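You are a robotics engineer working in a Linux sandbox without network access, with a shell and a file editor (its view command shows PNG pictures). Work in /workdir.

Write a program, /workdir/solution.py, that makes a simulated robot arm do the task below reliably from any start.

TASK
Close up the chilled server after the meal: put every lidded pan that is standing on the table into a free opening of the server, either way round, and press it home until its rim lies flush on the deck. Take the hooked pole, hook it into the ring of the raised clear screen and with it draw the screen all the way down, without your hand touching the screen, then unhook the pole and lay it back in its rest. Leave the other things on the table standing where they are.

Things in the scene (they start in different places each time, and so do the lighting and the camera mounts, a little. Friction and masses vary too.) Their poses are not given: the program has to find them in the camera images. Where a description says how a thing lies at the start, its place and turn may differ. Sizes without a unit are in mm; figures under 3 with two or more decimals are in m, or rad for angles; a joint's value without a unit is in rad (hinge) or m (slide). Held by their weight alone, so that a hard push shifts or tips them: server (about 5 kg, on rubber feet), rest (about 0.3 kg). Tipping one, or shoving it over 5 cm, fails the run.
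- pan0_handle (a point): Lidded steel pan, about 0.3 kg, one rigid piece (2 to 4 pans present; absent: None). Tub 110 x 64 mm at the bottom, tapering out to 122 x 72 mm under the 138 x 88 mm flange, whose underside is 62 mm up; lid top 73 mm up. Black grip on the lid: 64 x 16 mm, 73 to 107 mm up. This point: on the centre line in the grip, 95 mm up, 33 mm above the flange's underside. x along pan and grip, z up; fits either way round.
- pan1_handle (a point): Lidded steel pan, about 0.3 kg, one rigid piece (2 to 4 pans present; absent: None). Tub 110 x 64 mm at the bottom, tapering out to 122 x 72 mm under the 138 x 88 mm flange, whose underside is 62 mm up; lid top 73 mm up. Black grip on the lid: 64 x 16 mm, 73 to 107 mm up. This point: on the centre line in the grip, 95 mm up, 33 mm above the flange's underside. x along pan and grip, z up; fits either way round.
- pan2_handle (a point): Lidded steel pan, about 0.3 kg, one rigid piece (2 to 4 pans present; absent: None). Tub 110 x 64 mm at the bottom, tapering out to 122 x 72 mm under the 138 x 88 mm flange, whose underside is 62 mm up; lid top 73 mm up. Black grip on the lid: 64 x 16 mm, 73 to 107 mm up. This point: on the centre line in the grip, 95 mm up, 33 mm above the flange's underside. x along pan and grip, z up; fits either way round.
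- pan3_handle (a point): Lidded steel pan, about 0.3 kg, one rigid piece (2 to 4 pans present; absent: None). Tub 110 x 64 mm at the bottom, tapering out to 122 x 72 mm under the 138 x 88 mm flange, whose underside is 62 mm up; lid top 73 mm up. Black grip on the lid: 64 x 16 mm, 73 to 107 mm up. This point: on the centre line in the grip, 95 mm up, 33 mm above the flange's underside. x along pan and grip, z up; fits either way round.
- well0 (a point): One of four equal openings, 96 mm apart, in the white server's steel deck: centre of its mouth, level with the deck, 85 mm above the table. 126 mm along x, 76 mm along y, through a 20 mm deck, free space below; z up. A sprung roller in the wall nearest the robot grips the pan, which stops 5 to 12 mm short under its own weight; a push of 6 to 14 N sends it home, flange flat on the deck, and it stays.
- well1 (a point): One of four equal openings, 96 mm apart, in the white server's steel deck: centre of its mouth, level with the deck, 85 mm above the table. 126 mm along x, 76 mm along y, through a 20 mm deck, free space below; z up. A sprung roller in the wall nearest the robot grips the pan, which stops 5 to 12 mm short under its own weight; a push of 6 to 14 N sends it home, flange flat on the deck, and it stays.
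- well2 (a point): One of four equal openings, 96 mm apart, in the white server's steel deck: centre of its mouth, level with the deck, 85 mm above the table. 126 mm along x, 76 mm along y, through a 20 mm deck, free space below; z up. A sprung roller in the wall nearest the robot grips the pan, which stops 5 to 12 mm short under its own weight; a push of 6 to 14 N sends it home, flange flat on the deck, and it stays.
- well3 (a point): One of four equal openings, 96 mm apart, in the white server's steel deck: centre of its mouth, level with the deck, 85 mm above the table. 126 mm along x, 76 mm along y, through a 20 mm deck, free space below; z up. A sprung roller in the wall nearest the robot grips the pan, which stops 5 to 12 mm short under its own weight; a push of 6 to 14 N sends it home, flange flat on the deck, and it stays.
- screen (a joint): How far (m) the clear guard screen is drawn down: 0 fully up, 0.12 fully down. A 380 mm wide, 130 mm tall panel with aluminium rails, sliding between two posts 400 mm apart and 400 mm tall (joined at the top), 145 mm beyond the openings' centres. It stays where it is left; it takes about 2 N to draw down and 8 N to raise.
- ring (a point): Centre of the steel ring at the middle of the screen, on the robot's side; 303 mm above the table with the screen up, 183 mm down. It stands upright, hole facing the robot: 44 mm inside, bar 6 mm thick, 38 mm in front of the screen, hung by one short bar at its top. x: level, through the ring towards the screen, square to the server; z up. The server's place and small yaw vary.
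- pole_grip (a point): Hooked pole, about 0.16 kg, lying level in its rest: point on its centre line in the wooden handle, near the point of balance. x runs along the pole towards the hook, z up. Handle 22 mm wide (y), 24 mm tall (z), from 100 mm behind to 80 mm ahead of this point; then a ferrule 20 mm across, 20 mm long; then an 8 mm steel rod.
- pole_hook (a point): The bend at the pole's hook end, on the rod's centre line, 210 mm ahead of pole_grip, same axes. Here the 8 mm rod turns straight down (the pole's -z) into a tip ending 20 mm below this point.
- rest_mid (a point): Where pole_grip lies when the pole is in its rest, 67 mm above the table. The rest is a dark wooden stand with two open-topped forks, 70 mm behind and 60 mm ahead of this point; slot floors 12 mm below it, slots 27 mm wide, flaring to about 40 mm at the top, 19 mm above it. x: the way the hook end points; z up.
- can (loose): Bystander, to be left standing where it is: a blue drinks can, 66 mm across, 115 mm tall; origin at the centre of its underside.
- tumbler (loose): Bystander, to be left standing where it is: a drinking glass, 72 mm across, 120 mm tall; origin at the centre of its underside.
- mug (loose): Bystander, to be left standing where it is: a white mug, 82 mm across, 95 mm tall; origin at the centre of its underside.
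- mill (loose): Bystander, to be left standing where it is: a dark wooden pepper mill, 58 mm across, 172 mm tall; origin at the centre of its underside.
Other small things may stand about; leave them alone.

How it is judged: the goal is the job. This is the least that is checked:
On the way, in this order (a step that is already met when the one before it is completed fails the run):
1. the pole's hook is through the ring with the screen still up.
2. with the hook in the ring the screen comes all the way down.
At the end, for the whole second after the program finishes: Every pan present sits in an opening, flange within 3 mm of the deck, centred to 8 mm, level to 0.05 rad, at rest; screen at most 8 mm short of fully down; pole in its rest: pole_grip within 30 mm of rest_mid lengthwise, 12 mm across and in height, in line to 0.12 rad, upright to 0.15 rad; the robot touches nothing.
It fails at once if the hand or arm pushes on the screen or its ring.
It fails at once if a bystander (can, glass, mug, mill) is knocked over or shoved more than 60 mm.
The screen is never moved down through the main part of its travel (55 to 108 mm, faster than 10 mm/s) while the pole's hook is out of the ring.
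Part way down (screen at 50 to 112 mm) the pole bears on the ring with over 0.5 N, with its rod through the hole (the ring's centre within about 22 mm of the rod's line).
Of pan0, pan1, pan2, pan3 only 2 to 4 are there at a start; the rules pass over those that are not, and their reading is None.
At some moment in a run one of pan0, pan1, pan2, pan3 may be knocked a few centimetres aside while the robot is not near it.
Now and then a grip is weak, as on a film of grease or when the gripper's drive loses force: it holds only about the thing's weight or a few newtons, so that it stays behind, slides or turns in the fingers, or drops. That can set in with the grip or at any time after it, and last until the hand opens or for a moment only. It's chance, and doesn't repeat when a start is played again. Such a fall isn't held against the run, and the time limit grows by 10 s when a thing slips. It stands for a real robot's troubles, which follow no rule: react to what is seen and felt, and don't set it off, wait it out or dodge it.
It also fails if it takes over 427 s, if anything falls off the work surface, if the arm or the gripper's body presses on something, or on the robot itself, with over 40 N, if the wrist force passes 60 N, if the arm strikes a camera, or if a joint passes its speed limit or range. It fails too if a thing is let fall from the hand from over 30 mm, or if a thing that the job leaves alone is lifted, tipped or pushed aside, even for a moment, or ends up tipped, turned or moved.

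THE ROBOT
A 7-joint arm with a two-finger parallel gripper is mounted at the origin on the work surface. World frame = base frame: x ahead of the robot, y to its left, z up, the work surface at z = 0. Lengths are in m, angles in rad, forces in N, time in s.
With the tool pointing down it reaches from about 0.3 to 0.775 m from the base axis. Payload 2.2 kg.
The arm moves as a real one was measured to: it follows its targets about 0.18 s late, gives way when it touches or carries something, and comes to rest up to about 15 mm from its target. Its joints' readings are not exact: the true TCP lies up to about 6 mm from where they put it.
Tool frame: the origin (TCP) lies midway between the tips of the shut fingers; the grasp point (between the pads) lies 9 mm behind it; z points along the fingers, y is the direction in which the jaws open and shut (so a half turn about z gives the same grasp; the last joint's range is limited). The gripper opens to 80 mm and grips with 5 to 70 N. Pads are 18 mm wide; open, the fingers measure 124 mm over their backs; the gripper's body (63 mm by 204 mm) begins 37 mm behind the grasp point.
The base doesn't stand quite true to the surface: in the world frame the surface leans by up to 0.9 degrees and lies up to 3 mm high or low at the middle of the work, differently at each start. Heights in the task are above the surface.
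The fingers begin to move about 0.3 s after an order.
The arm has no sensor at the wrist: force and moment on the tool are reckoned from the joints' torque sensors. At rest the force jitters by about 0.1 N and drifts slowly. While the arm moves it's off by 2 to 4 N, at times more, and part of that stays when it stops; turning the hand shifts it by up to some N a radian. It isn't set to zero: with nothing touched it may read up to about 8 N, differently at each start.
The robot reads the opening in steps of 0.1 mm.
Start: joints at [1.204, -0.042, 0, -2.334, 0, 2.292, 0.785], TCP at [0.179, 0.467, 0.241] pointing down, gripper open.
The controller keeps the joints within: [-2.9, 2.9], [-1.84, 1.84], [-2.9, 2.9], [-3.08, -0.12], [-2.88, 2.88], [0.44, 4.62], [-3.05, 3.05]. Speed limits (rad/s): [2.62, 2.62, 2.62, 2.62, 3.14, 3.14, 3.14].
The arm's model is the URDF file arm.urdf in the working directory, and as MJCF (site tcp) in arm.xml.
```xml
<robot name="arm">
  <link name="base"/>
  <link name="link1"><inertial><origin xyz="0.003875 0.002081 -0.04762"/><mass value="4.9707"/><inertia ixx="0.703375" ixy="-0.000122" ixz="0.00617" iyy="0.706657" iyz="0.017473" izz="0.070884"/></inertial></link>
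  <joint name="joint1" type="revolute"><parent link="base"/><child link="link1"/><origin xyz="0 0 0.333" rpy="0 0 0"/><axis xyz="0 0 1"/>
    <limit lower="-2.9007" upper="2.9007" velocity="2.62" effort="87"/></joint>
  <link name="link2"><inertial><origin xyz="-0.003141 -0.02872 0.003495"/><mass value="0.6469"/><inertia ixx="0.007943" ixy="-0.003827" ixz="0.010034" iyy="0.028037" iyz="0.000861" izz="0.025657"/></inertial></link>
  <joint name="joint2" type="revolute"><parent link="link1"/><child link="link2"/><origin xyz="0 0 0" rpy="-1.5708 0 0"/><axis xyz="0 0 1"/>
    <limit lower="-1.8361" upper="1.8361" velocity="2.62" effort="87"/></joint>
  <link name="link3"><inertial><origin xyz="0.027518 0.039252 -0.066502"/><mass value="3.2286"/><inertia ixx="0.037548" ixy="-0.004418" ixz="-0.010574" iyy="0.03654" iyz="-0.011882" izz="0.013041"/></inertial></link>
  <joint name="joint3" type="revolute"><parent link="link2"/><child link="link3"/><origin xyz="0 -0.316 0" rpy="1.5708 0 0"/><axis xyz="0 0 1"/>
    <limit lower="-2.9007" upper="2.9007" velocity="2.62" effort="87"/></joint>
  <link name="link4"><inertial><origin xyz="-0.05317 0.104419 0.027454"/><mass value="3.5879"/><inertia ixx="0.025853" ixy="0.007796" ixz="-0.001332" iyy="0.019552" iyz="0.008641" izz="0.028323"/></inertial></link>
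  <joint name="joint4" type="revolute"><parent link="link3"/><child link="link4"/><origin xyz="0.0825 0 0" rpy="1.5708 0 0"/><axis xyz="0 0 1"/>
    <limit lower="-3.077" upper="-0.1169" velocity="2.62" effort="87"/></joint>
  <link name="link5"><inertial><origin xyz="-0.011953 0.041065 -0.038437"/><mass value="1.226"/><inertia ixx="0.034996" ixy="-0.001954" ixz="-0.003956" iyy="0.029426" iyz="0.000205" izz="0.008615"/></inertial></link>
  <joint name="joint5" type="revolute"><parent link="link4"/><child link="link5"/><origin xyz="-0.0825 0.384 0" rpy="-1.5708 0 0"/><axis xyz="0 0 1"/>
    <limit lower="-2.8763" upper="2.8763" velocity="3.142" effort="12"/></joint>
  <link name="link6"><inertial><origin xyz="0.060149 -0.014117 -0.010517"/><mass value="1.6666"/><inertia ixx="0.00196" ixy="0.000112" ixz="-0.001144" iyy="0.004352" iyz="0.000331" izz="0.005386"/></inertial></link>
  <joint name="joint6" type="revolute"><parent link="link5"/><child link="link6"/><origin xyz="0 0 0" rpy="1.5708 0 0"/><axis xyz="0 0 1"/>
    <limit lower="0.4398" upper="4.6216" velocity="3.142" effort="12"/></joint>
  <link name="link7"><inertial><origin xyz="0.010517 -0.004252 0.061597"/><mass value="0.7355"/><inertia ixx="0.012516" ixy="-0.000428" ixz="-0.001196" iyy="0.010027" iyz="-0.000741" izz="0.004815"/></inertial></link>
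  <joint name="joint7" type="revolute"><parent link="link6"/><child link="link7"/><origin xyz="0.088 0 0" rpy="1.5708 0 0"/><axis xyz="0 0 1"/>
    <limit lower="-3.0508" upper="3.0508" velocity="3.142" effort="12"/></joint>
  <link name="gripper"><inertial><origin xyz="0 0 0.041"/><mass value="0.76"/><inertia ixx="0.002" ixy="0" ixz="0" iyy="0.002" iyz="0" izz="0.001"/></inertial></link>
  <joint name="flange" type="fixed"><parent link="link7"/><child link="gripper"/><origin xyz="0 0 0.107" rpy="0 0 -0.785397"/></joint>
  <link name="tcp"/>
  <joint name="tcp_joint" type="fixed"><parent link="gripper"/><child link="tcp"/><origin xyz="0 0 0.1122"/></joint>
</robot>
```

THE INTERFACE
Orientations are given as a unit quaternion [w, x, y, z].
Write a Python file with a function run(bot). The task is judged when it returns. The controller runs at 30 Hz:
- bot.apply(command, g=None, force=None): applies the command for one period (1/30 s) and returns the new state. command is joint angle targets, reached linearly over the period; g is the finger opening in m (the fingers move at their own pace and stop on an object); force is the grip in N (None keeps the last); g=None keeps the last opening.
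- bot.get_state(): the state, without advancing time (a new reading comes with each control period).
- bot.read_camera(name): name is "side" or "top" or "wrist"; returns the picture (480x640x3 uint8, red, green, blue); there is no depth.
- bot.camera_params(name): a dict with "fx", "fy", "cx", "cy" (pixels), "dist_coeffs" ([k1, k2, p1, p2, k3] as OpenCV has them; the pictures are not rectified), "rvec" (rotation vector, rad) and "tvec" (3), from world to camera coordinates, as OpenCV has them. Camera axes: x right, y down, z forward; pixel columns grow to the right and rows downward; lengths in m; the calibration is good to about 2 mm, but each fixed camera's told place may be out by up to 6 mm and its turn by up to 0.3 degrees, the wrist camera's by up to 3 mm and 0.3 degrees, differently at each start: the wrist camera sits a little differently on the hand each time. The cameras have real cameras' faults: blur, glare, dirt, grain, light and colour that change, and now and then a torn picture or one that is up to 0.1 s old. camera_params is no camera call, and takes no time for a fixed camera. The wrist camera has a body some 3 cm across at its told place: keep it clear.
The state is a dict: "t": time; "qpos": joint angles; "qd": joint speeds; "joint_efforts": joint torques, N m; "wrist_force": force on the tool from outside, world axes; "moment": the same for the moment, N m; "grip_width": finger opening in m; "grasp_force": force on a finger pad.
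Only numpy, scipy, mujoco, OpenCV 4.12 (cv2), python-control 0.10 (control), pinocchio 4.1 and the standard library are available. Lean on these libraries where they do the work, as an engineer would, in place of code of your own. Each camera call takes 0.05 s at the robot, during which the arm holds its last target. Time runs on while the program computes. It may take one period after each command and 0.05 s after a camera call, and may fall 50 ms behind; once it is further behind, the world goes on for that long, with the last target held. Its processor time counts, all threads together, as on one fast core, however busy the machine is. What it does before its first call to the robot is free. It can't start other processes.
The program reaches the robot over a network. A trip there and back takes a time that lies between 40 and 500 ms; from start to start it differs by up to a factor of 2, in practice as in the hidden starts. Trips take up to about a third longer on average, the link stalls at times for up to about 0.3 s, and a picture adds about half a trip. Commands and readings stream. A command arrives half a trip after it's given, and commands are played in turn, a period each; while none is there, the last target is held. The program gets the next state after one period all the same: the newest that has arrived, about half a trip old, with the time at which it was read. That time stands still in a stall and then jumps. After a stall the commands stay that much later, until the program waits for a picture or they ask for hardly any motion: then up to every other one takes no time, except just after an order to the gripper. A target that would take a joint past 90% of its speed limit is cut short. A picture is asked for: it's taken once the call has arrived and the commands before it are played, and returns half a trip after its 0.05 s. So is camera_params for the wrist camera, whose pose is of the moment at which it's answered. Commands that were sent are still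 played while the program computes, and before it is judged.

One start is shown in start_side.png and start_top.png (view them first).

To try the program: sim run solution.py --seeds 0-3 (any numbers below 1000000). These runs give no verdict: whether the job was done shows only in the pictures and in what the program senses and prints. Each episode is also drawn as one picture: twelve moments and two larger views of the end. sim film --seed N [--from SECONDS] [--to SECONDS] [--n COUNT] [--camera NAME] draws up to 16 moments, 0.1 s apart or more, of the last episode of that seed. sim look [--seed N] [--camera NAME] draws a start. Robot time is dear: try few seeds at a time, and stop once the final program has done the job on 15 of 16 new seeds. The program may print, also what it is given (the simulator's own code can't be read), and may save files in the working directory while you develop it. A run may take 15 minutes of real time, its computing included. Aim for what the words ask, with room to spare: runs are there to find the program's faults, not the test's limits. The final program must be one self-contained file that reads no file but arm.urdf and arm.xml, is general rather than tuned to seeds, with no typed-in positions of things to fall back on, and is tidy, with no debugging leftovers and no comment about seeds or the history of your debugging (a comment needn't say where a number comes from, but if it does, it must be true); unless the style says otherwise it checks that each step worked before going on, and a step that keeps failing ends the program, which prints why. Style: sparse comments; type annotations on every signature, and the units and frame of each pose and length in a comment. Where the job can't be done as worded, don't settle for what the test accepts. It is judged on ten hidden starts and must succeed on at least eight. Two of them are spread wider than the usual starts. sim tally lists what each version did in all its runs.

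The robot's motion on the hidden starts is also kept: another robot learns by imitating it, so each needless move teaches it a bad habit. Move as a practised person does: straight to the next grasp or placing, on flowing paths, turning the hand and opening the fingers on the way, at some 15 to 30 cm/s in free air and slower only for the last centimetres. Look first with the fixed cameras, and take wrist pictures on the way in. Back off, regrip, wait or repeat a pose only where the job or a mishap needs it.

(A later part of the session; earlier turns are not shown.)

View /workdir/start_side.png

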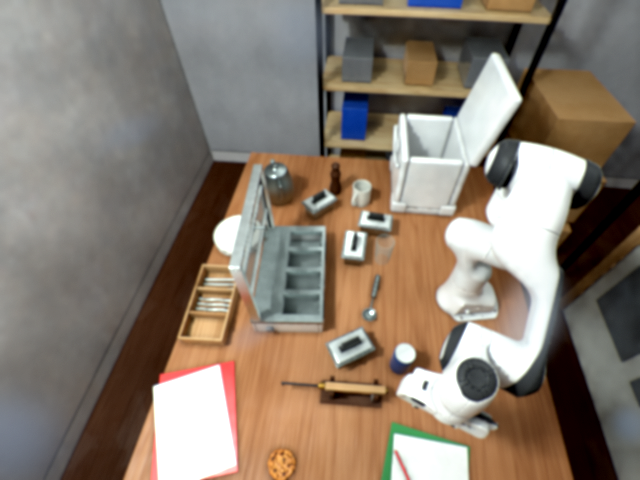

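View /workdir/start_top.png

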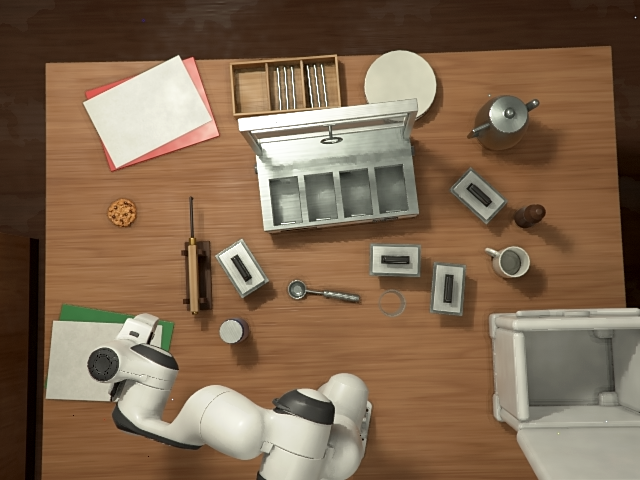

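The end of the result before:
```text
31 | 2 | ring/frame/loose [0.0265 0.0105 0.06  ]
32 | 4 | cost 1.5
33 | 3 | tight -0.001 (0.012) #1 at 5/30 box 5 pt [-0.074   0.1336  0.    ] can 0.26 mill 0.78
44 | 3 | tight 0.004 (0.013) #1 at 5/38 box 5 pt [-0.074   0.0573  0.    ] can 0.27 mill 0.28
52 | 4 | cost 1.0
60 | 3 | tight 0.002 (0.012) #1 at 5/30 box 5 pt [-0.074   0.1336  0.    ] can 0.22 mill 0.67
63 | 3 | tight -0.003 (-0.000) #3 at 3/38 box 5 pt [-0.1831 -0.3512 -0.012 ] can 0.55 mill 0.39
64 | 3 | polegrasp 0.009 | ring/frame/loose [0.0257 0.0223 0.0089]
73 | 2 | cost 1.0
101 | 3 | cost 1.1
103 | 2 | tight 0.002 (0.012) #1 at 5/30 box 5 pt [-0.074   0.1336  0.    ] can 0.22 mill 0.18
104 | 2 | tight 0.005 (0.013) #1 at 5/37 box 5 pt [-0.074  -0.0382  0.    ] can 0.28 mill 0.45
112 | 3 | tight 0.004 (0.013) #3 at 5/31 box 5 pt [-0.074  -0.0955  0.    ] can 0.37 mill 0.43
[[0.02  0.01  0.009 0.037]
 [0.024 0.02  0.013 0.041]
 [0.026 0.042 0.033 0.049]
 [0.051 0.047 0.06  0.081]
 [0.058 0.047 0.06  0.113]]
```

```bash
cd /workdir && cp -r src /tmp/src_backup && sed -n '1,400p' src/f_task.py
```

```bash
cd /workdir && sed -n '401,800p' src/f_task.py
```

```text

# ---------------------------------------------------------------- the job

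HOVER = 0.075  # height above a grasp from which the wrist camera looks, m
MARGIN = 0.014  # clearance wanted round the hand, m
PRESS = 22.0  # N
THREAD = 0.009  # the rod above the ring's centre when the hook is centred in the hole, m
BEARING = 0.018  # the rod below the ring's centre when it bears on the ring, m
HOOK_DEPTH = 0.017  # the hook beyond the ring, m
RIGHTING = 0.96  # roll past which a pole laid in its rest on its side tips upright, rad
DOWN = TRAVEL - 0.004  # drop from which the screen counts as down, m
FLEX = 0.003  # how far hand, pole and ring give way in the draw, m
BALANCE = 0.0  # the pole's centre of mass along its x, m
FRAME_POINTS = shell([*POSTS, box((0.129, 0.161), (-0.21, 0.21), (0.30, 0.33)), box((0.139, 0.141), (-0.19, 0.19), (0.09, 0.26))], 0.018)
RING_POINTS = shell([box((-0.010, 0.003), (-0.032, 0.032), (-0.05, 0.032))])
DECK_POINTS = shell([box((-0.074, 0.165), (-0.21, 0.21), (0, 0))], 0.02)[::2]
PAN_POINTS = shell([PAN_BODY[0], PAN_BODY[2]], 0.02)
POLE_POINTS = shell(POLE_BODY[:2], 0.02)
FORK_POINTS = shell([box((x - 0.008, x + 0.008), (-0.03, 0.03), (-0.02, 0.019)) for x in (-0.07, 0.06)], 0.02)


@dataclass
class Grasp:
    hand: Array  # hand pose in the thing's frame
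    width: float  # of the thing between the pads, m
    opening: float  # of the fingers on the way in, m
    effort: float  # how much less welcome than the best grasp, in m of travel
    roll: float = 0.0  # by which the closing fingers roll the thing, rad


@dataclass
class PanPlan:
    cost: float  # in m of travel
    grasp: Grasp
    well: int
    turn: float  # of the pan in its opening: none or a half turn, rad


@dataclass
class Hold:
    """The pole in the fingers."""
    pose: Array  # hand frame
    width: float  # m
    marks: Array  # how it looked when last found, see markings

    @property
    def on_side(self) -> bool:
        """The handle is 2 mm taller than it is wide."""
        return self.width > 0.023

    def lost(self, arm: Arm) -> bool:
        return arm.width < self.width - 0.005

    def boxes(self) -> list[Box]:
        """Hand and pole, hand frame."""
        return [*hand_boxes(self.width), *placed(self.pose, POLE_BODY)]

    def hand_for(self, ring: Array, ahead: float, up: float) -> Array:
        """Hand pose with the pole level and its bend ahead of and above the centre of pose ring, m."""
        return ring @ shifted((ahead - HOOK, 0, up)) @ inv(self.pose)


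PAN_GRASPS = [Grasp(pose((x, 0, 0.003 - PAD), yaw), 0.016, 0.044, 8 * abs(x))
              for yaw in (0, np.pi) for x in (0, -0.012, 0.012)]
PAN_GRASPS += [Grasp(pose((0, 0, 0.003 - PAD), yaw), 0.064, 0.080, 0.3) for yaw in (-np.pi / 2, np.pi / 2)]
ASKEW_GRASPS = [Grasp(pose((0, 0, 0.003), yaw, pitch) @ pose((0, 0, -PAD)), 0.016, 0.050, 0.1 + abs(pitch) / 2)
                for yaw in (0, np.pi) for pitch in (-0.4, -0.2, 0.2, 0.4)]
POLE_GRASPS = [Grasp(pose((x, 0, z), 0, -pitch) @ pose((0, 0, -PAD)), 0.022, 0.050,
                     1.0 * (0.35 - pitch) + 4 * abs(x - BALANCE) + 30 * (z - 0.003) + 2 * abs(roll), roll)
               for pitch, x, z, roll in product((0.35, 0.26, 0.13, 0.0), (BALANCE, 0.02, 0.035, -0.02, -0.04), (0.003, 0.008), (0, -0.17, 0.17))]


def markings(view: View, pole: Array) -> Array:
    """The steps of colour along the top of a pole at this pose, from handle to rod, as a unit vector."""
    strip = np.array([[(x, y, 0.009) for y in spread(0.003, 0.001)] for x in np.arange(0.055, 0.120, 0.0005)])
    colour = np.log(view.sample(view.project(carry(pole, strip))).mean(1) + 8)
    steps = (colour[4:] - colour[:-4]).ravel()
    return steps / (norm(steps) + 1e-9)


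def rail_plainness(view: View, rings: Array) -> Array:
    """For each pose of the ring: how much more even in colour the screen's rail is than what lies below it, -1 to 1."""
    ys = np.r_[np.arange(-0.17, -0.03, 0.004), np.arange(0.03, 0.17, 0.004)]

    def patchiness(x: float, z: float) -> Array:
        strip = np.array([(x, y, z) for y in ys])
        colour = np.log(view.sample(view.project(np.array([carry(ring, strip) for ring in rings]))) + 8)
        return (colour[..., 0] - colour[..., 2]).std(1) + 0.01

    return np.tanh(np.log(patchiness(0.033, -0.101) / np.maximum(patchiness(0.033, -0.090), patchiness(0.038, -0.083))))


def tip_side(view: View, pole: Array) -> int:
    """If the pole at this pose lies on its side: 1 for the hook's tip along y, -1 for against."""
    def colour(x: float, y: float) -> Array:
        patch = [[(x + dx, y + dy, 0) for dx in spread(0.003, 0.001)] for dy in spread(0.003, 0.001)]
        return np.log(view.sample(view.project(carry(pole, np.array(patch)))) + 8).mean((0, 1))

    steel = colour(HOOK - 0.01, 0)
    return min((-1, 1), key=lambda side: norm(colour(HOOK, 0.015 * side) - steel)
               / norm(colour(HOOK + 0.012, 0.015 * side) - steel))


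class Job:
    def __init__(self, bot: Any) -> None:
        self.arm = arm = Arm(bot, Kinematics())
        self.scene = scene = read_scene(arm)
        self.shift = np.eye(4)  # from the top camera's world to the wrist camera's
        self.server, self.server_seen = scene.server, False
        self.rest = scene.pole.copy()
        self.pole = scene.pole  # where it was last seen lying
        self.tip_side = 1  # see tip_side
        self.seated: dict[int, Array] = {}
        self.pans = list(scene.pans)
        self.last_held = np.eye(4)  # where a pan was when last felt in the fingers
        self.parking = arm.hand
        self.drop = 0.0  # how far the screen was last seen to be down, m

    # -- keeping clear

    def obstacles(self, *but: Array) -> Array:
        """World points (m) on everything known to be in the way, except the things whose poses are given."""
        things = [(self.server, FRAME_POINTS), (self.ring(self.drop), RING_POINTS), (self.server, DECK_POINTS),
                  (self.rest, FORK_POINTS), (self.pole, POLE_POINTS), (self.shift, self.scene.loose_points()),
                  *((pan, PAN_POINTS) for pan in (*self.pans, *self.seated.values()))]
        return np.vstack([carry(frame, points) for frame, points in things if not any(frame is other for other in but)])

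    def crowding(self, hands: Sequence[Array], boxes: Sequence[Box], points: Array) -> Array:
        """Cost of each hand pose for lack of clearance, in m of travel."""
        hands = np.array(hands)
        tight = np.maximum(MARGIN - clearance(hands, boxes, points, MARGIN), 0) / MARGIN
        bulky = np.maximum(MARGIN - clearance(hands, boxes, carry(self.shift, self.scene.bulk), MARGIN), 0) / MARGIN
        return tight + 2 * tight ** 2 + 0.5 * bulky

    def travel(self, goal: Array, floor: float, boxes: Sequence[Box], points: Array, **options: Any) -> bool:
        """Go to hand pose goal on one arc, crossing with the TCP at least at height floor (m) and clear of points."""
        start, front = self.arm.here, self.server @ pose((-0.13, 0, 0))
        best: tuple[float, Array] | None = None
        for extra, detour in sorted(product((0, 0.02, 0.05, 0.09), (0, 0.5, 1)), key=lambda c: c[0] + 0.06 * c[1]):
            up, down = (raised(hand, max(0, floor + extra - hand[2, 3])) for hand in (start, goal))
            depth = carry(inv(front), (up + down)[:3, 3] / 2)[0]
            crossing = arc(up, down, -detour * max(0.04, depth) * front[:3, 0])
            track = make_track(start, [*((hand, FAST) for hand in crossing), (goal, 0.6 * FAST)], 0.65)
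            samples = track[np.linspace(0, len(track) - 1, len(track) // 3).astype(int)]
            crowding = self.crowding(track_poses(samples), boxes, points)
            unavoidable = [crowding[end] * (norm((samples - samples[end])[:, :2], axis=1) < 0.02) for end in (0, -1)]
            excess = (crowding - np.maximum(*unavoidable)).max()
            cost = excess + 2 * extra + 0.12 * detour
            if (best is None or cost < best[0]) and self.arm.joint_track(track) is not None:
                best = cost, track
                if excess < 0.05:
                    break
        if best is None:
            raise Failure("there is no way to the next place within the arm's reach")
        return self.arm.follow(best[1], **options)

    def floor(self) -> float:
        """Height (m) of the top of the low clutter."""
        return self.server[2, 3] - DECK_HEIGHT + CLUTTER_TOP

    def table(self, height: float, near: Array) -> Array:
        """The pose near, laid parallel to the table and height (m) above it."""
        local = inv(self.server) @ near
        return self.server @ pose((*local[:2, 3], height - DECK_HEIGHT), yaw_of(local))

    # -- looking

    def adopt(self, told: Array, seen: Array) -> None:
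        """Move what is known only from the top camera by the error found at one thing (poses told and seen)."""
        change = pose(seen[:3, 3] - told[:3, 3])
        self.shift = change @ self.shift
        self.pans = [change @ pan for pan in self.pans]
        self.rest, self.pole = change @ self.rest, change @ self.pole
        if not self.server_seen:
            self.server = change @ self.server

    def see_server(self, view: View, blockers: Sequence[Box] = ()) -> bool:
        hidden = [*blockers, *(part for pan in self.seated.values() for part in placed(pan, PAN_BODY))]
        if self.server_seen:
            span, heights, sigma = 0.008, (0,), (0.003, 0.003, 0.003, 0.006, 0.006, 0.008)
        else:
            span, heights, sigma = 0.028, (0, -0.006, 0.006), (0.004, 0.004, 0.006, 0.012, 0.012, 0.015)
        steps = spread(span, 0.002)
        guesses = [self.server @ shifted(step) for step in product(steps, steps, heights)]
        found = best_fit(view, SERVER.edges, guesses, sigma, SERVER.solids, hidden)
        log("server", view, found, SERVER.edges)  #DEV
        if found.support < 0.5 or found.count < 25:
            return False
        if not self.server_seen:
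            self.adopt(self.server, found.pose)
        self.server, self.server_seen = found.pose, True
        return True

    def see_pan(self, view: View, planes: Sequence[Array], half: float) -> Array | None:
        """Pose of a pan within half (m) of the one pose given, turned any way, or roughly in line with one of many."""
        loose = len(planes) > 1
        known = [*self.seated.values(), *self.pans] if loose else self.seated.values()
        matches = [(score - (0.5 if loose else 2) * norm(guess[:2, 3] - plane[:2, 3]), guess) for plane in planes
                   for score, guess in search(view, PAN, plane, (half, half), HALF_TURN[8:23] if loose else HALF_TURN, count=2)
                   if score > (0.5 if loose else 0.7) and not any(norm(guess[:2, 3] - pan[:2, 3]) < 0.04 for pan in known)]
        small = spread(0.002, 0.002)
        steps = list(product(small, small, spread(0.015 if loose else 0.005, 0.005), (0,), (0,), spread(0.03, 0.03)))
        sigma = (0.004, 0.004, 0.008, 0.1, 0.1, 0.04) if loose else (0.004, 0.004, 0.004, 0.01, 0.01, 0.04)
        fits = [best_fit(view, PAN.edges, [guess @ nudge(step) for step in steps], sigma, PAN.solids)
                for _, guess in sorted(matches, key=lambda match: -match[0])[:40 if loose else 1]]
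        found = max(fits, key=lambda f: f.score, default=None)
        if found: log("pan %.2f" % max(m[0] for m in matches), view, found, PAN.edges)  #DEV
        return found.pose if found and found.support > 0.5 and found.score > 0.55 else None

    def see_pole(self, view: View, planes: Sequence[Array], half: float) -> Array | None:
        """Pose of the pole lying about in line with one of the given poses, within half (m) of it."""
        matches = [search(view, POLE, plane, (half, half), spread(0.2, 0.02), 0.002)[0] for plane in planes]
        steps = list(product(spread(0.012, 0.001), spread(0.002, 0.001), spread(0.016, 0.002)))
        loose = len(planes) > 1
        sigma = (0.004, 0.004, 0.006, 0.003, 0.05 if loose else 0.004, 0.03)
        fits = [best_fit(view, POLE.edges, [guess @ shifted(step) for step in steps], sigma, tries=4)
                for score, guess in sorted(matches, key=lambda match: -match[0])[:12] if score > 0.7]
        tail = shifted((-0.1, 0, 0))
        above_table = [f for f in fits if (inv(self.server) @ f.pose @ tail)[2, 3] > 0.002 - DECK_HEIGHT]
        found = max(above_table, key=lambda f: f.score, default=None)
        if found: log("pole %.2f" % max(m[0] for m in matches), view, found, POLE.edges)  #DEV
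        return found.pose if found and found.support > 0.4 and found.score > 0.56 else None

    def see_slipped(self, view: View, model: Model, held: Array, pitch: float, slide: float, sink: float) -> Fit:
        """Find a thing last known at held (hand frame) that has turned (rad), slid and sunk (m) by up to these amounts."""
        pad = self.arm.hand @ shifted((0, 0, PAD))
        slid = np.array([shifted((x, 0, z - PAD)) @ held for x, z in product(spread(slide, 0.002), spread(sink, 0.002))])
        guesses = np.concatenate([[self.arm.hand @ held], *(pad @ nudge((0, 0, 0, 0, turn, 0)) @ slid for turn in spread(pitch, 0.04))])
        sigma = np.abs(held[:3, :3].T) @ np.array([(0.003, 0.001, 0.003), (0.005, 0.05, 0.005)]).T
        found = best_fit(view, model.edges, guesses, sigma.T.ravel(), model.solids, tries=12)
        log("slipped", view, found, model.edges)  #DEV
        return found

    def see_held_pan(self, view: View, held: Array, doubt: bool) -> Array | None:
        """Pose in the hand frame of the pan last known at held; doubt: it may have turned in the fingers."""
        hand = self.arm.hand
        steps = product(spread(0.004, 0.001), spread(0.004, 0.001), spread(0.004, 0.001))
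        sigma = np.abs(held[:3, :3].T) @ np.array([(0.002, 0.002, 0.002), (0.005, 0.008, 0.008)]).T
        found = best_fit(view, PAN.edges, [hand @ shifted(step) @ held for step in steps], sigma.T.ravel(), PAN.solids, tries=3)
        log("held", view, found, PAN.edges)  #DEV
        if doubt or found.score < 0.7:
            slipped = self.see_slipped(view, PAN, inv(hand) @ found.pose, 0.4, 0.012, 0.016)
            found = slipped if slipped.score > found.score + 0.07 else found
        return inv(hand) @ found.pose if found.score > 0.55 else None

    # -- pans

    def well(self, index: int) -> Array:
        """Pose of a pan that is home in an opening."""
        return self.server @ pose((0, WELL_Y[index], PAN_SEAT))

    def free_wells(self) -> list[int]:
        return [index for index in range(len(WELL_Y)) if index not in self.seated]

    def sunk(self, pan: Array, index: int) -> bool:
        """Whether a pan at this pose sits in an opening, needing only a push."""
        x, y, z = offset(self.well(index), pan)[:3]
        return np.hypot(x, y) < 0.014 and z < 0.018

    def plan_pan(self, pan: Array) -> list[PanPlan]:
        """The cheapest way to put a pan into each free opening."""
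        now, points, wells = hand_vector(self.arm.here), self.obstacles(pan), self.free_wells()
        ends, plans = list(product(wells, (0, np.pi))), []
        askew = tilt_of(pan) > 0.1
        for grasp in PAN_GRASPS + ASKEW_GRASPS * askew:
            boxes, pick = hand_boxes(grasp.opening)[:4], pan @ grasp.hand
            places = [self.well(index) @ pose(yaw=turn) @ grasp.hand for index, turn in ends]
            at_pick = grasp.effort + self.crowding([raised(pick, z) for z in (0, 0.06, 0.13)], boxes, points).max()
            at_place = self.crowding([raised(place, z) for place in places for z in (0.04, 0.09)], boxes, points)
            at_pick += 9 * (askew and not self.arm.reaches(pick))
            a = hand_vector(pick)
            for (index, turn), place, crowding in zip(ends, places, at_place.reshape(-1, 2).max(1)):
                b = hand_vector(place)
                wound_up = sum(abs(v[3] - np.arctan2(v[1], v[0]) - np.pi / 4) > 2.7 for v in (a, b))
                turning = abs(a[3] - now[3]) + abs(b[3] - a[3]) + 0.5 * abs(b[3])
                cost = at_pick + crowding + 9 * wound_up + 0.08 * turning + norm((a - b)[:2]) ** 2
                cost -= 5 * (self.sunk(pan, index) and abs(b[3] - a[3]) < 1)
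                plans.append(PanPlan(cost, grasp, index, turn))
        return [min((plan for plan in plans if plan.well == index), key=lambda plan: plan.cost) for index in wells]

    def assign(self) -> PanPlan:
        """Plan for the first of the loose pans that leaves the others openings that suit them."""
        if len(self.pans) > len(self.free_wells()):
            raise Failure("there are more pans than free openings")
        plans = [self.plan_pan(pan) for pan in self.pans]
        plan = plans[0][linear_sum_assignment([[plan.cost for plan in row] for row in plans])[1][0]]
        if plan.cost > 8:
            raise Failure("there is no room for the hand at a pan")
        say("plan", "%.3f" % plan.cost, hand_vector(plan.grasp.hand), plan.well, plan.turn)  #DEV
        return plan

    def approach_pan(self) -> PanPlan | None:
        """Go above the first loose pan and find it in the wrist picture."""
        plan = self.assign()
        opening = plan.grasp.opening
        self.travel(raised(self.pans[0] @ plan.grasp.hand, HOVER), self.floor() + 0.04, hand_boxes(opening),
                    self.obstacles(), cue=(0.4, opening))
        for half in (0.075, 0.11):
            seen = self.see_pan(self.arm.look(), [self.pans[0]], half)
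            if seen is not None:
                break
        else:
            return None
        moved = offset(self.pans[0], seen)
        knocked = norm(moved[:2]) > (0.014 if self.server_seen else 0.032) or abs(moved[5]) > 0.12
        say("moved", moved, knocked)  #DEV
        if not knocked:
            self.adopt(self.pans[0], seen)
        self.pans[0] = seen
        return self.assign() if knocked else plan

    def grip(self, thing: Array, grasp: Grasp) -> None:
        """Come down, square to the jaws, onto a grasp of the thing at this pose, and shut them."""
        arm, pick = self.arm, thing @ grasp.hand
        upward = np.eye(3)[2] - pick[2, 1] * pick[:3, 1]

        def above(height: float) -> Array:
            return shifted(height * upward / norm(upward)) @ pick

        aside = offset(arm.here, above(arm.here[2, 3] - pick[2, 3]))
        legs = [(above(0.045), 0.16), (above(0.012), 0.12), (pick, 0.06)]
        if norm(aside[:3]) > 0.025 or norm(aside[3:]) > 0.2:
            legs[0] = (above(HOVER), 0.2)
        if abs(arm.width - grasp.opening) > 0.005:
            arm.order(grasp.opening)
            arm.wait(FINGER_DELAY)
        arm.move(legs, 0.45, cue=(-FINGER_DELAY, 0.0))

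    def insert_pan(self, pan: Array, plan: PanPlan) -> bool:
        """Carry the gripped pan, which stood at pose pan, to its opening and press it home; False if it is lost."""
        arm, width = self.arm, self.arm.width
        home = pose(yaw=plan.turn)
        held = inv(plan.grasp.hand @ shifted(offset(pan @ plan.grasp.hand, arm.hand)[:3] * (1, 0, 1)))

        def lost() -> bool:
            if arm.width > width - 0.006:
                self.last_held = arm.hand @ held
            return arm.width <= width - 0.006

        def hand_at(height: float) -> Array:
            return self.well(plan.well) @ shifted((0, 0, height)) @ home @ inv(held)

        def short() -> float:
            return offset(self.well(plan.well), arm.hand @ held)[2]

        self.last_held, pick = pan, arm.hand
        free_force = arm.force[2]
        if (self.sunk(pan, plan.well) and arm.move([(hand_at(0), 0.04)], 0.4, stop=lost, free=0)
                and self.press(plan.well, held, free_force)):
            return True
        arm.order(lift=PAN_WEIGHT)
        if not self.travel(hand_at(0.087), self.floor() + 0.022 + PAN_HEIGHT - held[2, 3],
                           [*hand_boxes(width), *placed(held, PAN_BODY[:2])], self.obstacles(),
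                           stop=lambda: lost() or (arm.weak and norm((arm.hand - pick)[:2, 3]) < 0.01)):
            if not lost():
                arm.move([(raised(pick, max(0, arm.here[2, 3] - pick[2, 3])), 0.2), (pick, 0.14)], 0.4, stop=lost, free=0)
            return False
        for attempt in range(ATTEMPTS):
            view = arm.look()
            if lost():
                return False
            seen = self.see_held_pan(view, held, attempt > 0 or arm.weak or tilt_of(pan) > 0.06)
            self.see_server(view, placed(arm.hand @ held, PAN_BODY))
            if seen is None or not self.server_seen:
                continue
            held, free_force = seen, arm.force[2]
            legs = [(hand_at(0.072), 0.08), (hand_at(0.055), 0.06), (hand_at(0.012), 0.11), (hand_at(0), 0.07)]
            lowered = arm.move(legs, 0.35, stop=lambda: lost() or (short() > 0.03 and arm.force[2] - free_force > 12), free=0.4)
            if arm.wait(1.0 if lowered else PERIOD, lambda: short() < 0.024) and self.press(plan.well, held, free_force):
                return True
            if lost():
                return False
            arm.order(lift=PAN_WEIGHT)
            if not arm.move([(hand_at(0.087), 0.12)], 0.4, stop=lost, free=0):
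                return False
        raise Failure("a pan will not go into its opening")

    def press(self, index: int, held: Array, free_force: float) -> bool:
        """Press until the pan bears the push with its flange on the deck. held: the pan, hand frame; free_force in N."""
        arm = self.arm
        for push in (PRESS, PRESS + 7, PRESS + 14):
            arm.order(lift=-push)
            arm.wait(0.35)
            seen = self.see_held_pan(arm.look(), held, push > PRESS) if arm.width > 0.01 else None
            pan = inv(self.well(index)) @ arm.hand @ (held if seen is None else seen)
            say("short", pan[:3, 3], tilt_of(pan), "by fk", (inv(self.well(index)) @ arm.hand @ held)[:3, 3], "F %.1f" % (arm.force[2] - free_force))  #DEV
            if pan[2, 3] > 0.025 or arm.width < 0.01:
                break
            if pan[2, 3] < 0.004 and norm(pan[:2, 3]) < 0.008 and tilt_of(pan) < 0.05 and arm.force[2] - free_force > 18:
                self.seated[index] = self.well(index)
                return True
        return False

    def find_fallen_pan(self) -> Array | None:
        """Look for the pan that left the fingers at last_held: on the table, or askew on the deck or in an opening."""
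        arm = self.arm
        spot = self.table(PAN_HEIGHT, self.last_held)
        local = inv(self.server) @ spot
        near_server = inside(self.server, CABINET, spot[:3, 3], 0.02)
        height = 0.255 if near_server else np.clip(self.last_held[2, 3] + 0.06, 0.18, 0.25)
```

```text
        askew = [raised(spot, z) @ pose(pitch=pitch, roll=roll)
                 for z, pitch, roll in product((0, 0.025, 0.05, DECK_HEIGHT), spread(0.5, 0.25), spread(1.0, 0.2))]
        for aside in (0, 0.06, -0.06):
            x = min(local[0, 3], -0.02) if near_server else local[0, 3]
            place = carry(self.server, np.array([x, local[1, 3] + aside, height - DECK_HEIGHT]))
            self.travel(pose(place, yaw_of(arm.here)), place[2], hand_boxes(arm.width), self.obstacles())
            view = arm.look()
            seen = self.see_pan(view, [spot], 0.11) if not near_server else None
            if seen is None or any(norm(seen[:2, 3] - pan[:2, 3]) < 0.04 for pan in self.pans):
                seen = self.see_pan(view, askew, 0.11)
            if seen is not None:
                return seen
            height = 0.255
        return None

    def survey(self) -> View:
        """Swing the arm out of the top camera's way and take its picture."""
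        self.travel(self.parking, self.floor() + 0.13, hand_boxes(self.arm.width), self.obstacles())
        return self.arm.look("top")

    def list_pans(self, top: View) -> None:
        self.pans = [self.table(PAN_HEIGHT, self.shift @ pan) for pan in find_pans(top, self.scene.server)]

    def seat_pans(self) -> None:
        arm, plan, mishaps = self.arm, None, 0
        while self.pans:
            if plan is None:
                self.pans.sort(key=lambda pan: norm(pan[:2, 3] - arm.here[:2, 3]))
                plan = self.approach_pan()
            total, fallen = len(self.pans), None
            if plan is not None:
                pan = self.last_held = self.pans.pop(0)
                self.grip(pan, plan.grasp)
                seated = arm.grips(plan.grasp.width) and self.insert_pan(pan, plan)
                arm.release(plan.grasp.opening)
                if seated:
                    plan = None
                    continue
                print("A pan was not held firmly")
                say("pan lost at", self.last_held[:3, 3], "w", arm.width)  #DEV
                fallen = self.find_fallen_pan()
            mishaps += 1
            if mishaps > 2 * ATTEMPTS:
                raise Failure("the pans keep getting away")
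            if fallen is not None:
                self.pans.insert(0, fallen)
                plan = self.assign()
                continue
            self.list_pans(self.survey())
            if plan is not None and len(self.pans) < total:
                raise Failure("a pan has fallen and is not to be found standing anywhere")
            plan = None

    # -- pole and screen

    def ring(self, drop: float) -> Array:
        """Pose of the ring with the screen drawn down by drop, m."""
        return self.server @ pose(RING_UP - [0, 0, drop])

    def choose_pole_grasp(self) -> Grasp:
        points = self.obstacles(self.pole)
        picks = [self.pole @ pose(roll=grasp.roll) @ grasp.hand for grasp in POLE_GRASPS]
        lays = [self.rest @ pose(roll=grasp.roll) @ grasp.hand for grasp in POLE_GRASPS]
        costs = self.crowding(picks + lays, hand_boxes(0.05), points).reshape(2, -1).max(0)
        costs += [grasp.effort + 3 * max(0, tilt_of(pick) - 0.42) for grasp, pick in zip(POLE_GRASPS, picks)]
        for margin, number in product((0.14, 0.06), np.argsort(costs)):
            lowest = self.ring(TRAVEL) @ pose((-HOOK - 0.03, 0, 0)) @ POLE_GRASPS[number].hand
            if costs[number] < 8 and self.arm.reaches(picks[number], margin) and self.arm.reaches(lowest, margin):
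                say("pole grasp", hand_vector(POLE_GRASPS[number].hand), POLE_GRASPS[number].roll, clearance(np.array([picks[number]]), hand_boxes(0.05), points))  #DEV
                return POLE_GRASPS[number]
        raise Failure("there is no grasp of the pole that is clear and within reach")

    def hover_over_pole(self, pole: Array, grasp: Grasp) -> None:
        """Go above a grasp of the pole at this pose, tipped up so that the wrist camera sees the hook."""
        spot = pole @ shifted((max(0, grasp.hand[0, 3]), 0, HOVER + 0.004))
        hands = [spot @ pose(pitch=-pitch) for pitch in (0.35, 0.26, 0.13)]
        self.travel(next(filter(self.arm.reaches, hands), spot), self.floor() + 0.025, hand_boxes(grasp.opening),
                    self.obstacles(self.pole), cue=(0.4, grasp.opening))

    def look_for_pole(self, planes: Sequence[Array], half: float) -> bool:
        """Look down for the pole within half (m) of the given poses; True if it is found."""
        for _ in range(2):
            view = self.arm.look()
            seen = self.see_pole(view, planes, half)
            if seen is not None:
                self.pole, self.tip_side = seen, tip_side(view, seen)
                say("pole vs rest", offset(self.rest, seen))  #DEV
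                return True
        return False

    def pole_rests(self) -> bool:
        away = np.abs(offset(self.rest, self.pole))
        return bool(np.all(away < (0.02, 0.009, 0.010, 0.1, 0.06, 0.08)))

    def find_fallen_pole(self) -> Grasp:
        """Find the pole wherever it lies, go above it and choose how to take it."""
        top = self.survey()
        score, guess = max((search(top, POLE, pose((0.47, 0, z)), (0.32, 0.64), np.arange(-np.pi, np.pi, 0.035))[0]
                            for z in (0.02, 0.08)), key=lambda match: match[0])
        say("fallen pole", score, hand_vector(guess))  #DEV
        self.pole = raised(self.shift @ guess, 0.07 - guess[2, 3])
        if score > 0.7:
            self.hover_over_pole(raised(self.pole, 0.025), self.choose_pole_grasp())
            planes = [self.table(height, self.pole) @ pose(pitch=pitch)
                      for height, pitch in product(np.arange(0.015, 0.14, 0.02), spread(0.48, 0.08))]
            if self.look_for_pole(planes, 0.05):
                return self.choose_pole_grasp()
        raise Failure("the pole has fallen where it cannot be found")

    def pick_pole(self, grasp: Grasp) -> Hold | None:
        arm = self.arm
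        lying = self.pole @ pose(roll=grasp.roll)
        self.grip(lying, grasp)
        arm.wait(0.35)
        view = arm.look()
        if not arm.grips(grasp.width):
            arm.release(grasp.opening)
            return None
        log_grasp(arm, lying @ grasp.hand)  #DEV
        held = inv(grasp.hand @ nudge(offset(lying @ grasp.hand, arm.hand) * (1, 0, 1, 0, 1, 0)))
        small = np.array([0, -1, 1, -2, 2, -3, 3]) * 0.001
        guesses = [arm.hand @ held @ shifted((x, y, 0)) for x, y in product(small, small)]
        found = best_fit(view, POLE.edges, guesses, (0.002, 0.003, 0.0007, 0.003, 0.001, 0.006))
        log("gripped", view, found, POLE.edges); say("held", offset(np.eye(4), held), offset(arm.hand, found.pose))  #DEV
        arm.order(lift=POLE_WEIGHT)
        pole = found.pose if found.support > 0.45 else arm.hand @ held
        return Hold(inv(arm.hand) @ pole, arm.width, markings(view, pole))

    def check_hold(self, view: View, hold: Hold) -> bool:
        """Bring hold up to date; False if the grip is weak or the pole has slipped or is gone."""
        arm = self.arm
        if hold.lost(arm):
            return False
        found = fit(view, POLE.edges, arm.hand @ hold.pose, (0.0004, 0.001, 0.0003, 0.003, 0.01, 0.004), reach=4)
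        slide = max(spread(0.02, 0.0005), key=lambda x: hold.marks @ markings(view, found.pose @ shifted((x, 0, 0))))
        log("hold", view, found, POLE.edges); say("change", offset(arm.hand @ hold.pose, found.pose), "slide %.4f" % slide)  #DEV
        if found.support < 0.4 or abs(slide) > 0.0015 or abs(offset(arm.hand @ hold.pose, found.pose)[4]) > 0.025:
            slipped = self.see_slipped(view, POLE, hold.pose, 1.0, 0.04, 0.016)
            say("slip", offset(arm.hand @ hold.pose, slipped.pose))  #DEV
            if slipped.support > 0.4:
                hold.pose, hold.marks = inv(arm.hand) @ slipped.pose, markings(view, slipped.pose)
            print("The pole slipped in the fingers")
            return False
        hold.pose = inv(arm.hand) @ found.pose
        return not arm.weak

    def see_screen(self, view: View, hold: Hold, reach: float) -> Array | None:
        """Pose of the ring, with the screen within reach (m) of where it is thought to be."""
        hidden = placed(self.arm.hand @ hold.pose, POLE_BODY)
        self.see_server(view, hidden)
        rings = np.array([self.ring(drop) for drop in np.arange(max(self.drop - reach, 0) - 0.003,
                                                                min(self.drop + reach, TRAVEL) + 0.003, 0.001)])
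        edges = SCREEN[view.sees(carry(self.ring(self.drop), SCREEN[:, :3]), hidden)]
        if len(edges) < 60:
            return None
        ring = rings[np.argmax(view.match(edges, rings) + 0.2 * rail_plainness(view, rings))]
        found = fit(view, SCREEN, ring, (0.0005, 0.002, 0.003, 0.005, 0.002, 0.003), blockers=hidden, reach=3)
        log("screen %.4f" % -offset(self.ring(0), found.pose)[2], view, found, SCREEN)  #DEV
        if found.support < 0.3 or found.score < 0.38:
            return None
        self.drop = -offset(self.ring(0), found.pose)[2]
        return found.pose

    def vantage(self, hold: Hold) -> Array:
        """Hand pose short of the ring, tipped up so that the wrist camera sees the screen."""
        ready = hold.hand_for(self.ring(self.drop), -0.04, 0.02)
        rail = carry(self.ring(self.drop), np.array([0.043, 0, -0.083]))
        pitches = (0.58, 0.5, 0.42, 0.35, 0.26) if self.drop < 0.05 else (0.35, 0.26, 0.13)
        hands = (raised(pose(ready[:3, 3], yaw_of(self.server), -pitch), up) for up, pitch in product(np.arange(0, 0.13, 0.03), pitches))
        return next((hand for hand in hands if self.arm.row_of(hand, rail) > 15 and self.arm.reaches(hand)), ready)

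    def hook_ring(self, hold: Hold) -> Array | None:
        """Thread the hook through the ring and return the ring's pose; None if the pole slips or the screen is down."""
        arm = self.arm

        def lost() -> bool:
            return hold.lost(arm)

        if not self.travel(self.vantage(hold), self.floor() + 0.04, hold.boxes(), self.obstacles(self.pole), stop=lambda: arm.weak):
            return None
        for attempt in range(ATTEMPTS):
            view = arm.look()
            if not self.check_hold(view, hold):
                return None
            ring = self.see_screen(view, hold, 0.04 if attempt < 2 else TRAVEL)
            if ring is None:
                continue
            if self.drop >= DOWN:
                return None
            free_force = arm.force
            legs = [(hold.hand_for(ring, -0.032, THREAD), 0.15), (hold.hand_for(ring, HOOK_DEPTH, THREAD), 0.06)]
            if arm.move(legs, 0.4, stop=lambda: lost() or (free_force - arm.force) @ ring[:3, 0] > 9):
                view = arm.look()
                steady = self.check_hold(view, hold)
                hook = offset(ring, arm.hand @ hold.pose @ shifted((HOOK, 0, 0)))
                say("hook vs ring", hook)  #DEV
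                if steady and hook[0] > 0.009 and norm(hook[1:3]) < 0.019:
                    return ring
                if not steady:
                    self.unhook(hold, ring)
                    return None
            if lost() or not arm.move([(arm.here @ hold.pose @ shifted((-0.05, 0, 0)) @ inv(hold.pose), 0.08),
                                       (self.vantage(hold), 0.15)], 0.4, stop=lost, free=0):
                return None
        raise Failure("the hook will not go through the ring")

    def draw_screen(self, hold: Hold, ring: Array) -> None:
        """Draw the screen down by the hooked ring, at pose ring, and unhook."""
        arm, hands = self.arm, []
        top = ring @ shifted((0, 0, self.drop))
        bottom = top @ shifted((0, 0, -TRAVEL))

        def weak() -> bool:
            hands.append(arm.hand)
            return arm.weak

        for overshoot in (0.017, 0.025, 0.033):
            legs = [(hold.hand_for(ring, HOOK_DEPTH, -BEARING), 0.09), (hold.hand_for(bottom, HOOK_DEPTH, 0.005 - BEARING), 0.12),
                    (hold.hand_for(bottom, HOOK_DEPTH, -BEARING - overshoot), 0.06)]
            if arm.move(legs, 0.4, stop=weak, free=0):
                arm.move([(hold.hand_for(bottom, HOOK_DEPTH, THREAD), 0.1)], 0.3, stop=weak, free=0)
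            view = arm.look()
            steady = self.check_hold(view, hold)
            lowest = inv(top) @ min([*hands, arm.hand], key=lambda hand: hand[2, 3]) @ hold.pose
            rod_height = lowest[2, 3] - lowest[0, 3] * lowest[2, 0] / lowest[0, 0]
            self.drop = float(np.clip(-rod_height - BEARING - FLEX, self.drop, TRAVEL))
            say("drop by touch", -rod_height - BEARING - FLEX)  #DEV
            seen = self.see_screen(view, hold, 0.018) is not None
            ring = top @ shifted((0, 0, -self.drop))
            if self.drop >= DOWN or not steady:
                break
        self.unhook(hold, ring, [(self.vantage(hold), 0.15)] if steady and not seen else [])
        if steady and not seen:
            self.see_screen(arm.look(), hold, 0.018)
        elif not seen:
            self.drop = min(self.drop, DOWN - 0.001)

    def unhook(self, hold: Hold, ring: Array, onward: Sequence[Leg] = ()) -> None:
        """Level the pole about its hook, centre the hook in the ring at pose ring, draw it out and go on."""
        arm = self.arm
        if hold.lost(arm):
            return
        now = offset(ring, arm.here @ hold.pose @ shifted((HOOK, 0, 0)))
        legs = []
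        if now[0] > -0.008:
            legs = [(ring @ pose((HOOK_DEPTH, 0, THREAD), pitch=share * now[4]) @ shifted((-HOOK, 0, 0)) @ inv(hold.pose), 0.1)
                    for share in np.linspace(1, 0, 2 + int(abs(now[4]) / 0.12))[1:]]
        if abs(now[4]) > 0.05 and legs:
            arm.move(legs, 0.3, free=0)
            legs = []
        arm.move([*legs, (hold.hand_for(ring, -0.03, THREAD), 0.09), *onward], 0.3, stop=lambda: hold.lost(arm), free=0)

    def laying(self, hold: Hold, grasp: Grasp) -> Array:
        """Hand pose that puts the pole in its rest; a pole that has swung in the fingers is left to level itself a little."""
        exact = self.rest @ pose(roll=-RIGHTING * self.tip_side if hold.on_side else grasp.roll) @ inv(hold.pose)
        if abs(offset(inv(grasp.hand), hold.pose)[4]) < 0.05:
            return exact
        turns = np.array(spread(0.7, 0.05))
        hands = [exact @ pose((0, 0, PAD), pitch=turn) @ shifted((0, 0, -PAD)) for turn in turns]
        steep = np.array([abs(hand_vector(hand)[4]) > 0.42 for hand in hands])
        return hands[np.argmin(self.crowding(hands, hand_boxes(grasp.opening), self.obstacles(self.pole)) + 3 * np.abs(turns) + 9 * steep)]

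    def lay_pole(self, hold: Hold, grasp: Grasp) -> bool:
        """Lay the pole in its rest and let go; False if it is lost on the way."""
        arm = self.arm
        boxes, place = hold.boxes(), self.laying(hold, grasp)
        if hold.on_side and self.crowding([place], boxes[:4], self.obstacles(self.pole, self.rest))[0] > 1:
            raise Failure("there is no room to turn the fallen pole upright")
        if not hold.lost(arm) and self.travel(raised(place, 0.05), self.floor() + 0.045, boxes, self.obstacles(self.pole),
                                              stop=lambda: hold.lost(arm)):
            self.check_hold(arm.look(), hold)
            if not hold.lost(arm):
                place = self.laying(hold, grasp)
                arm.move([(raised(place, 0.035), 0.1), (raised(place, 0.01), 0.08), (raised(place, -0.001), 0.05)], 0.4, free=0.4)
        laid = not hold.lost(arm)
        self.pole = self.rest.copy()
        arm.release(grasp.opening)
        if laid and hold.on_side:
            arm.move([(arm.here @ shifted((0, 0, 0.04)), 0.1)], 0.3)
        return laid

    def close_screen(self, grasp: Grasp) -> None:
        """From above the pole in its rest: draw the screen down with it and put it back."""
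        for _ in range(2 * ATTEMPTS):
            ready = self.pole_rests()
            hold = self.pick_pole(grasp)
            if hold is not None and ready and not hold.on_side and self.drop < DOWN:
                ring = self.hook_ring(hold)
                if ring is not None:
                    self.draw_screen(hold, ring)
            laid = hold is not None and self.lay_pole(hold, grasp)
            self.hover_over_pole(self.rest, grasp)
            if laid and hold.on_side:
                continue  # it lies half turned in the forks, and the next grip squares it
            if not self.look_for_pole([self.rest], 0.04):
                grasp = self.find_fallen_pole()
            elif laid and self.pole_rests() and self.drop >= DOWN:
                return
        raise Failure("the screen will not come down" if self.drop < DOWN else "the pole will not stay in its rest")

    def work(self) -> None:
        for _ in range(ATTEMPTS):
            self.seat_pans()
            grasp = self.choose_pole_grasp()
            self.hover_over_pole(self.pole, grasp)
            self.list_pans(self.arm.look("top"))
            if not self.pans or not self.free_wells():
                break
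        if not self.look_for_pole([self.table(POLE_HEIGHT, self.rest)], 0.04):
            raise Failure("the pole is not in its rest")
        self.shift, self.rest = shifted(self.pole[:3, 3] - self.scene.pole[:3, 3]), self.pole.copy()
        self.close_screen(grasp)


def run(bot: Any) -> None:
    try:
        Job(bot).work()
    except Failure as reason:
        print(f"Stopped: {reason}")
    else:
        print("Done: pans seated, screen down, pole in its rest")
```

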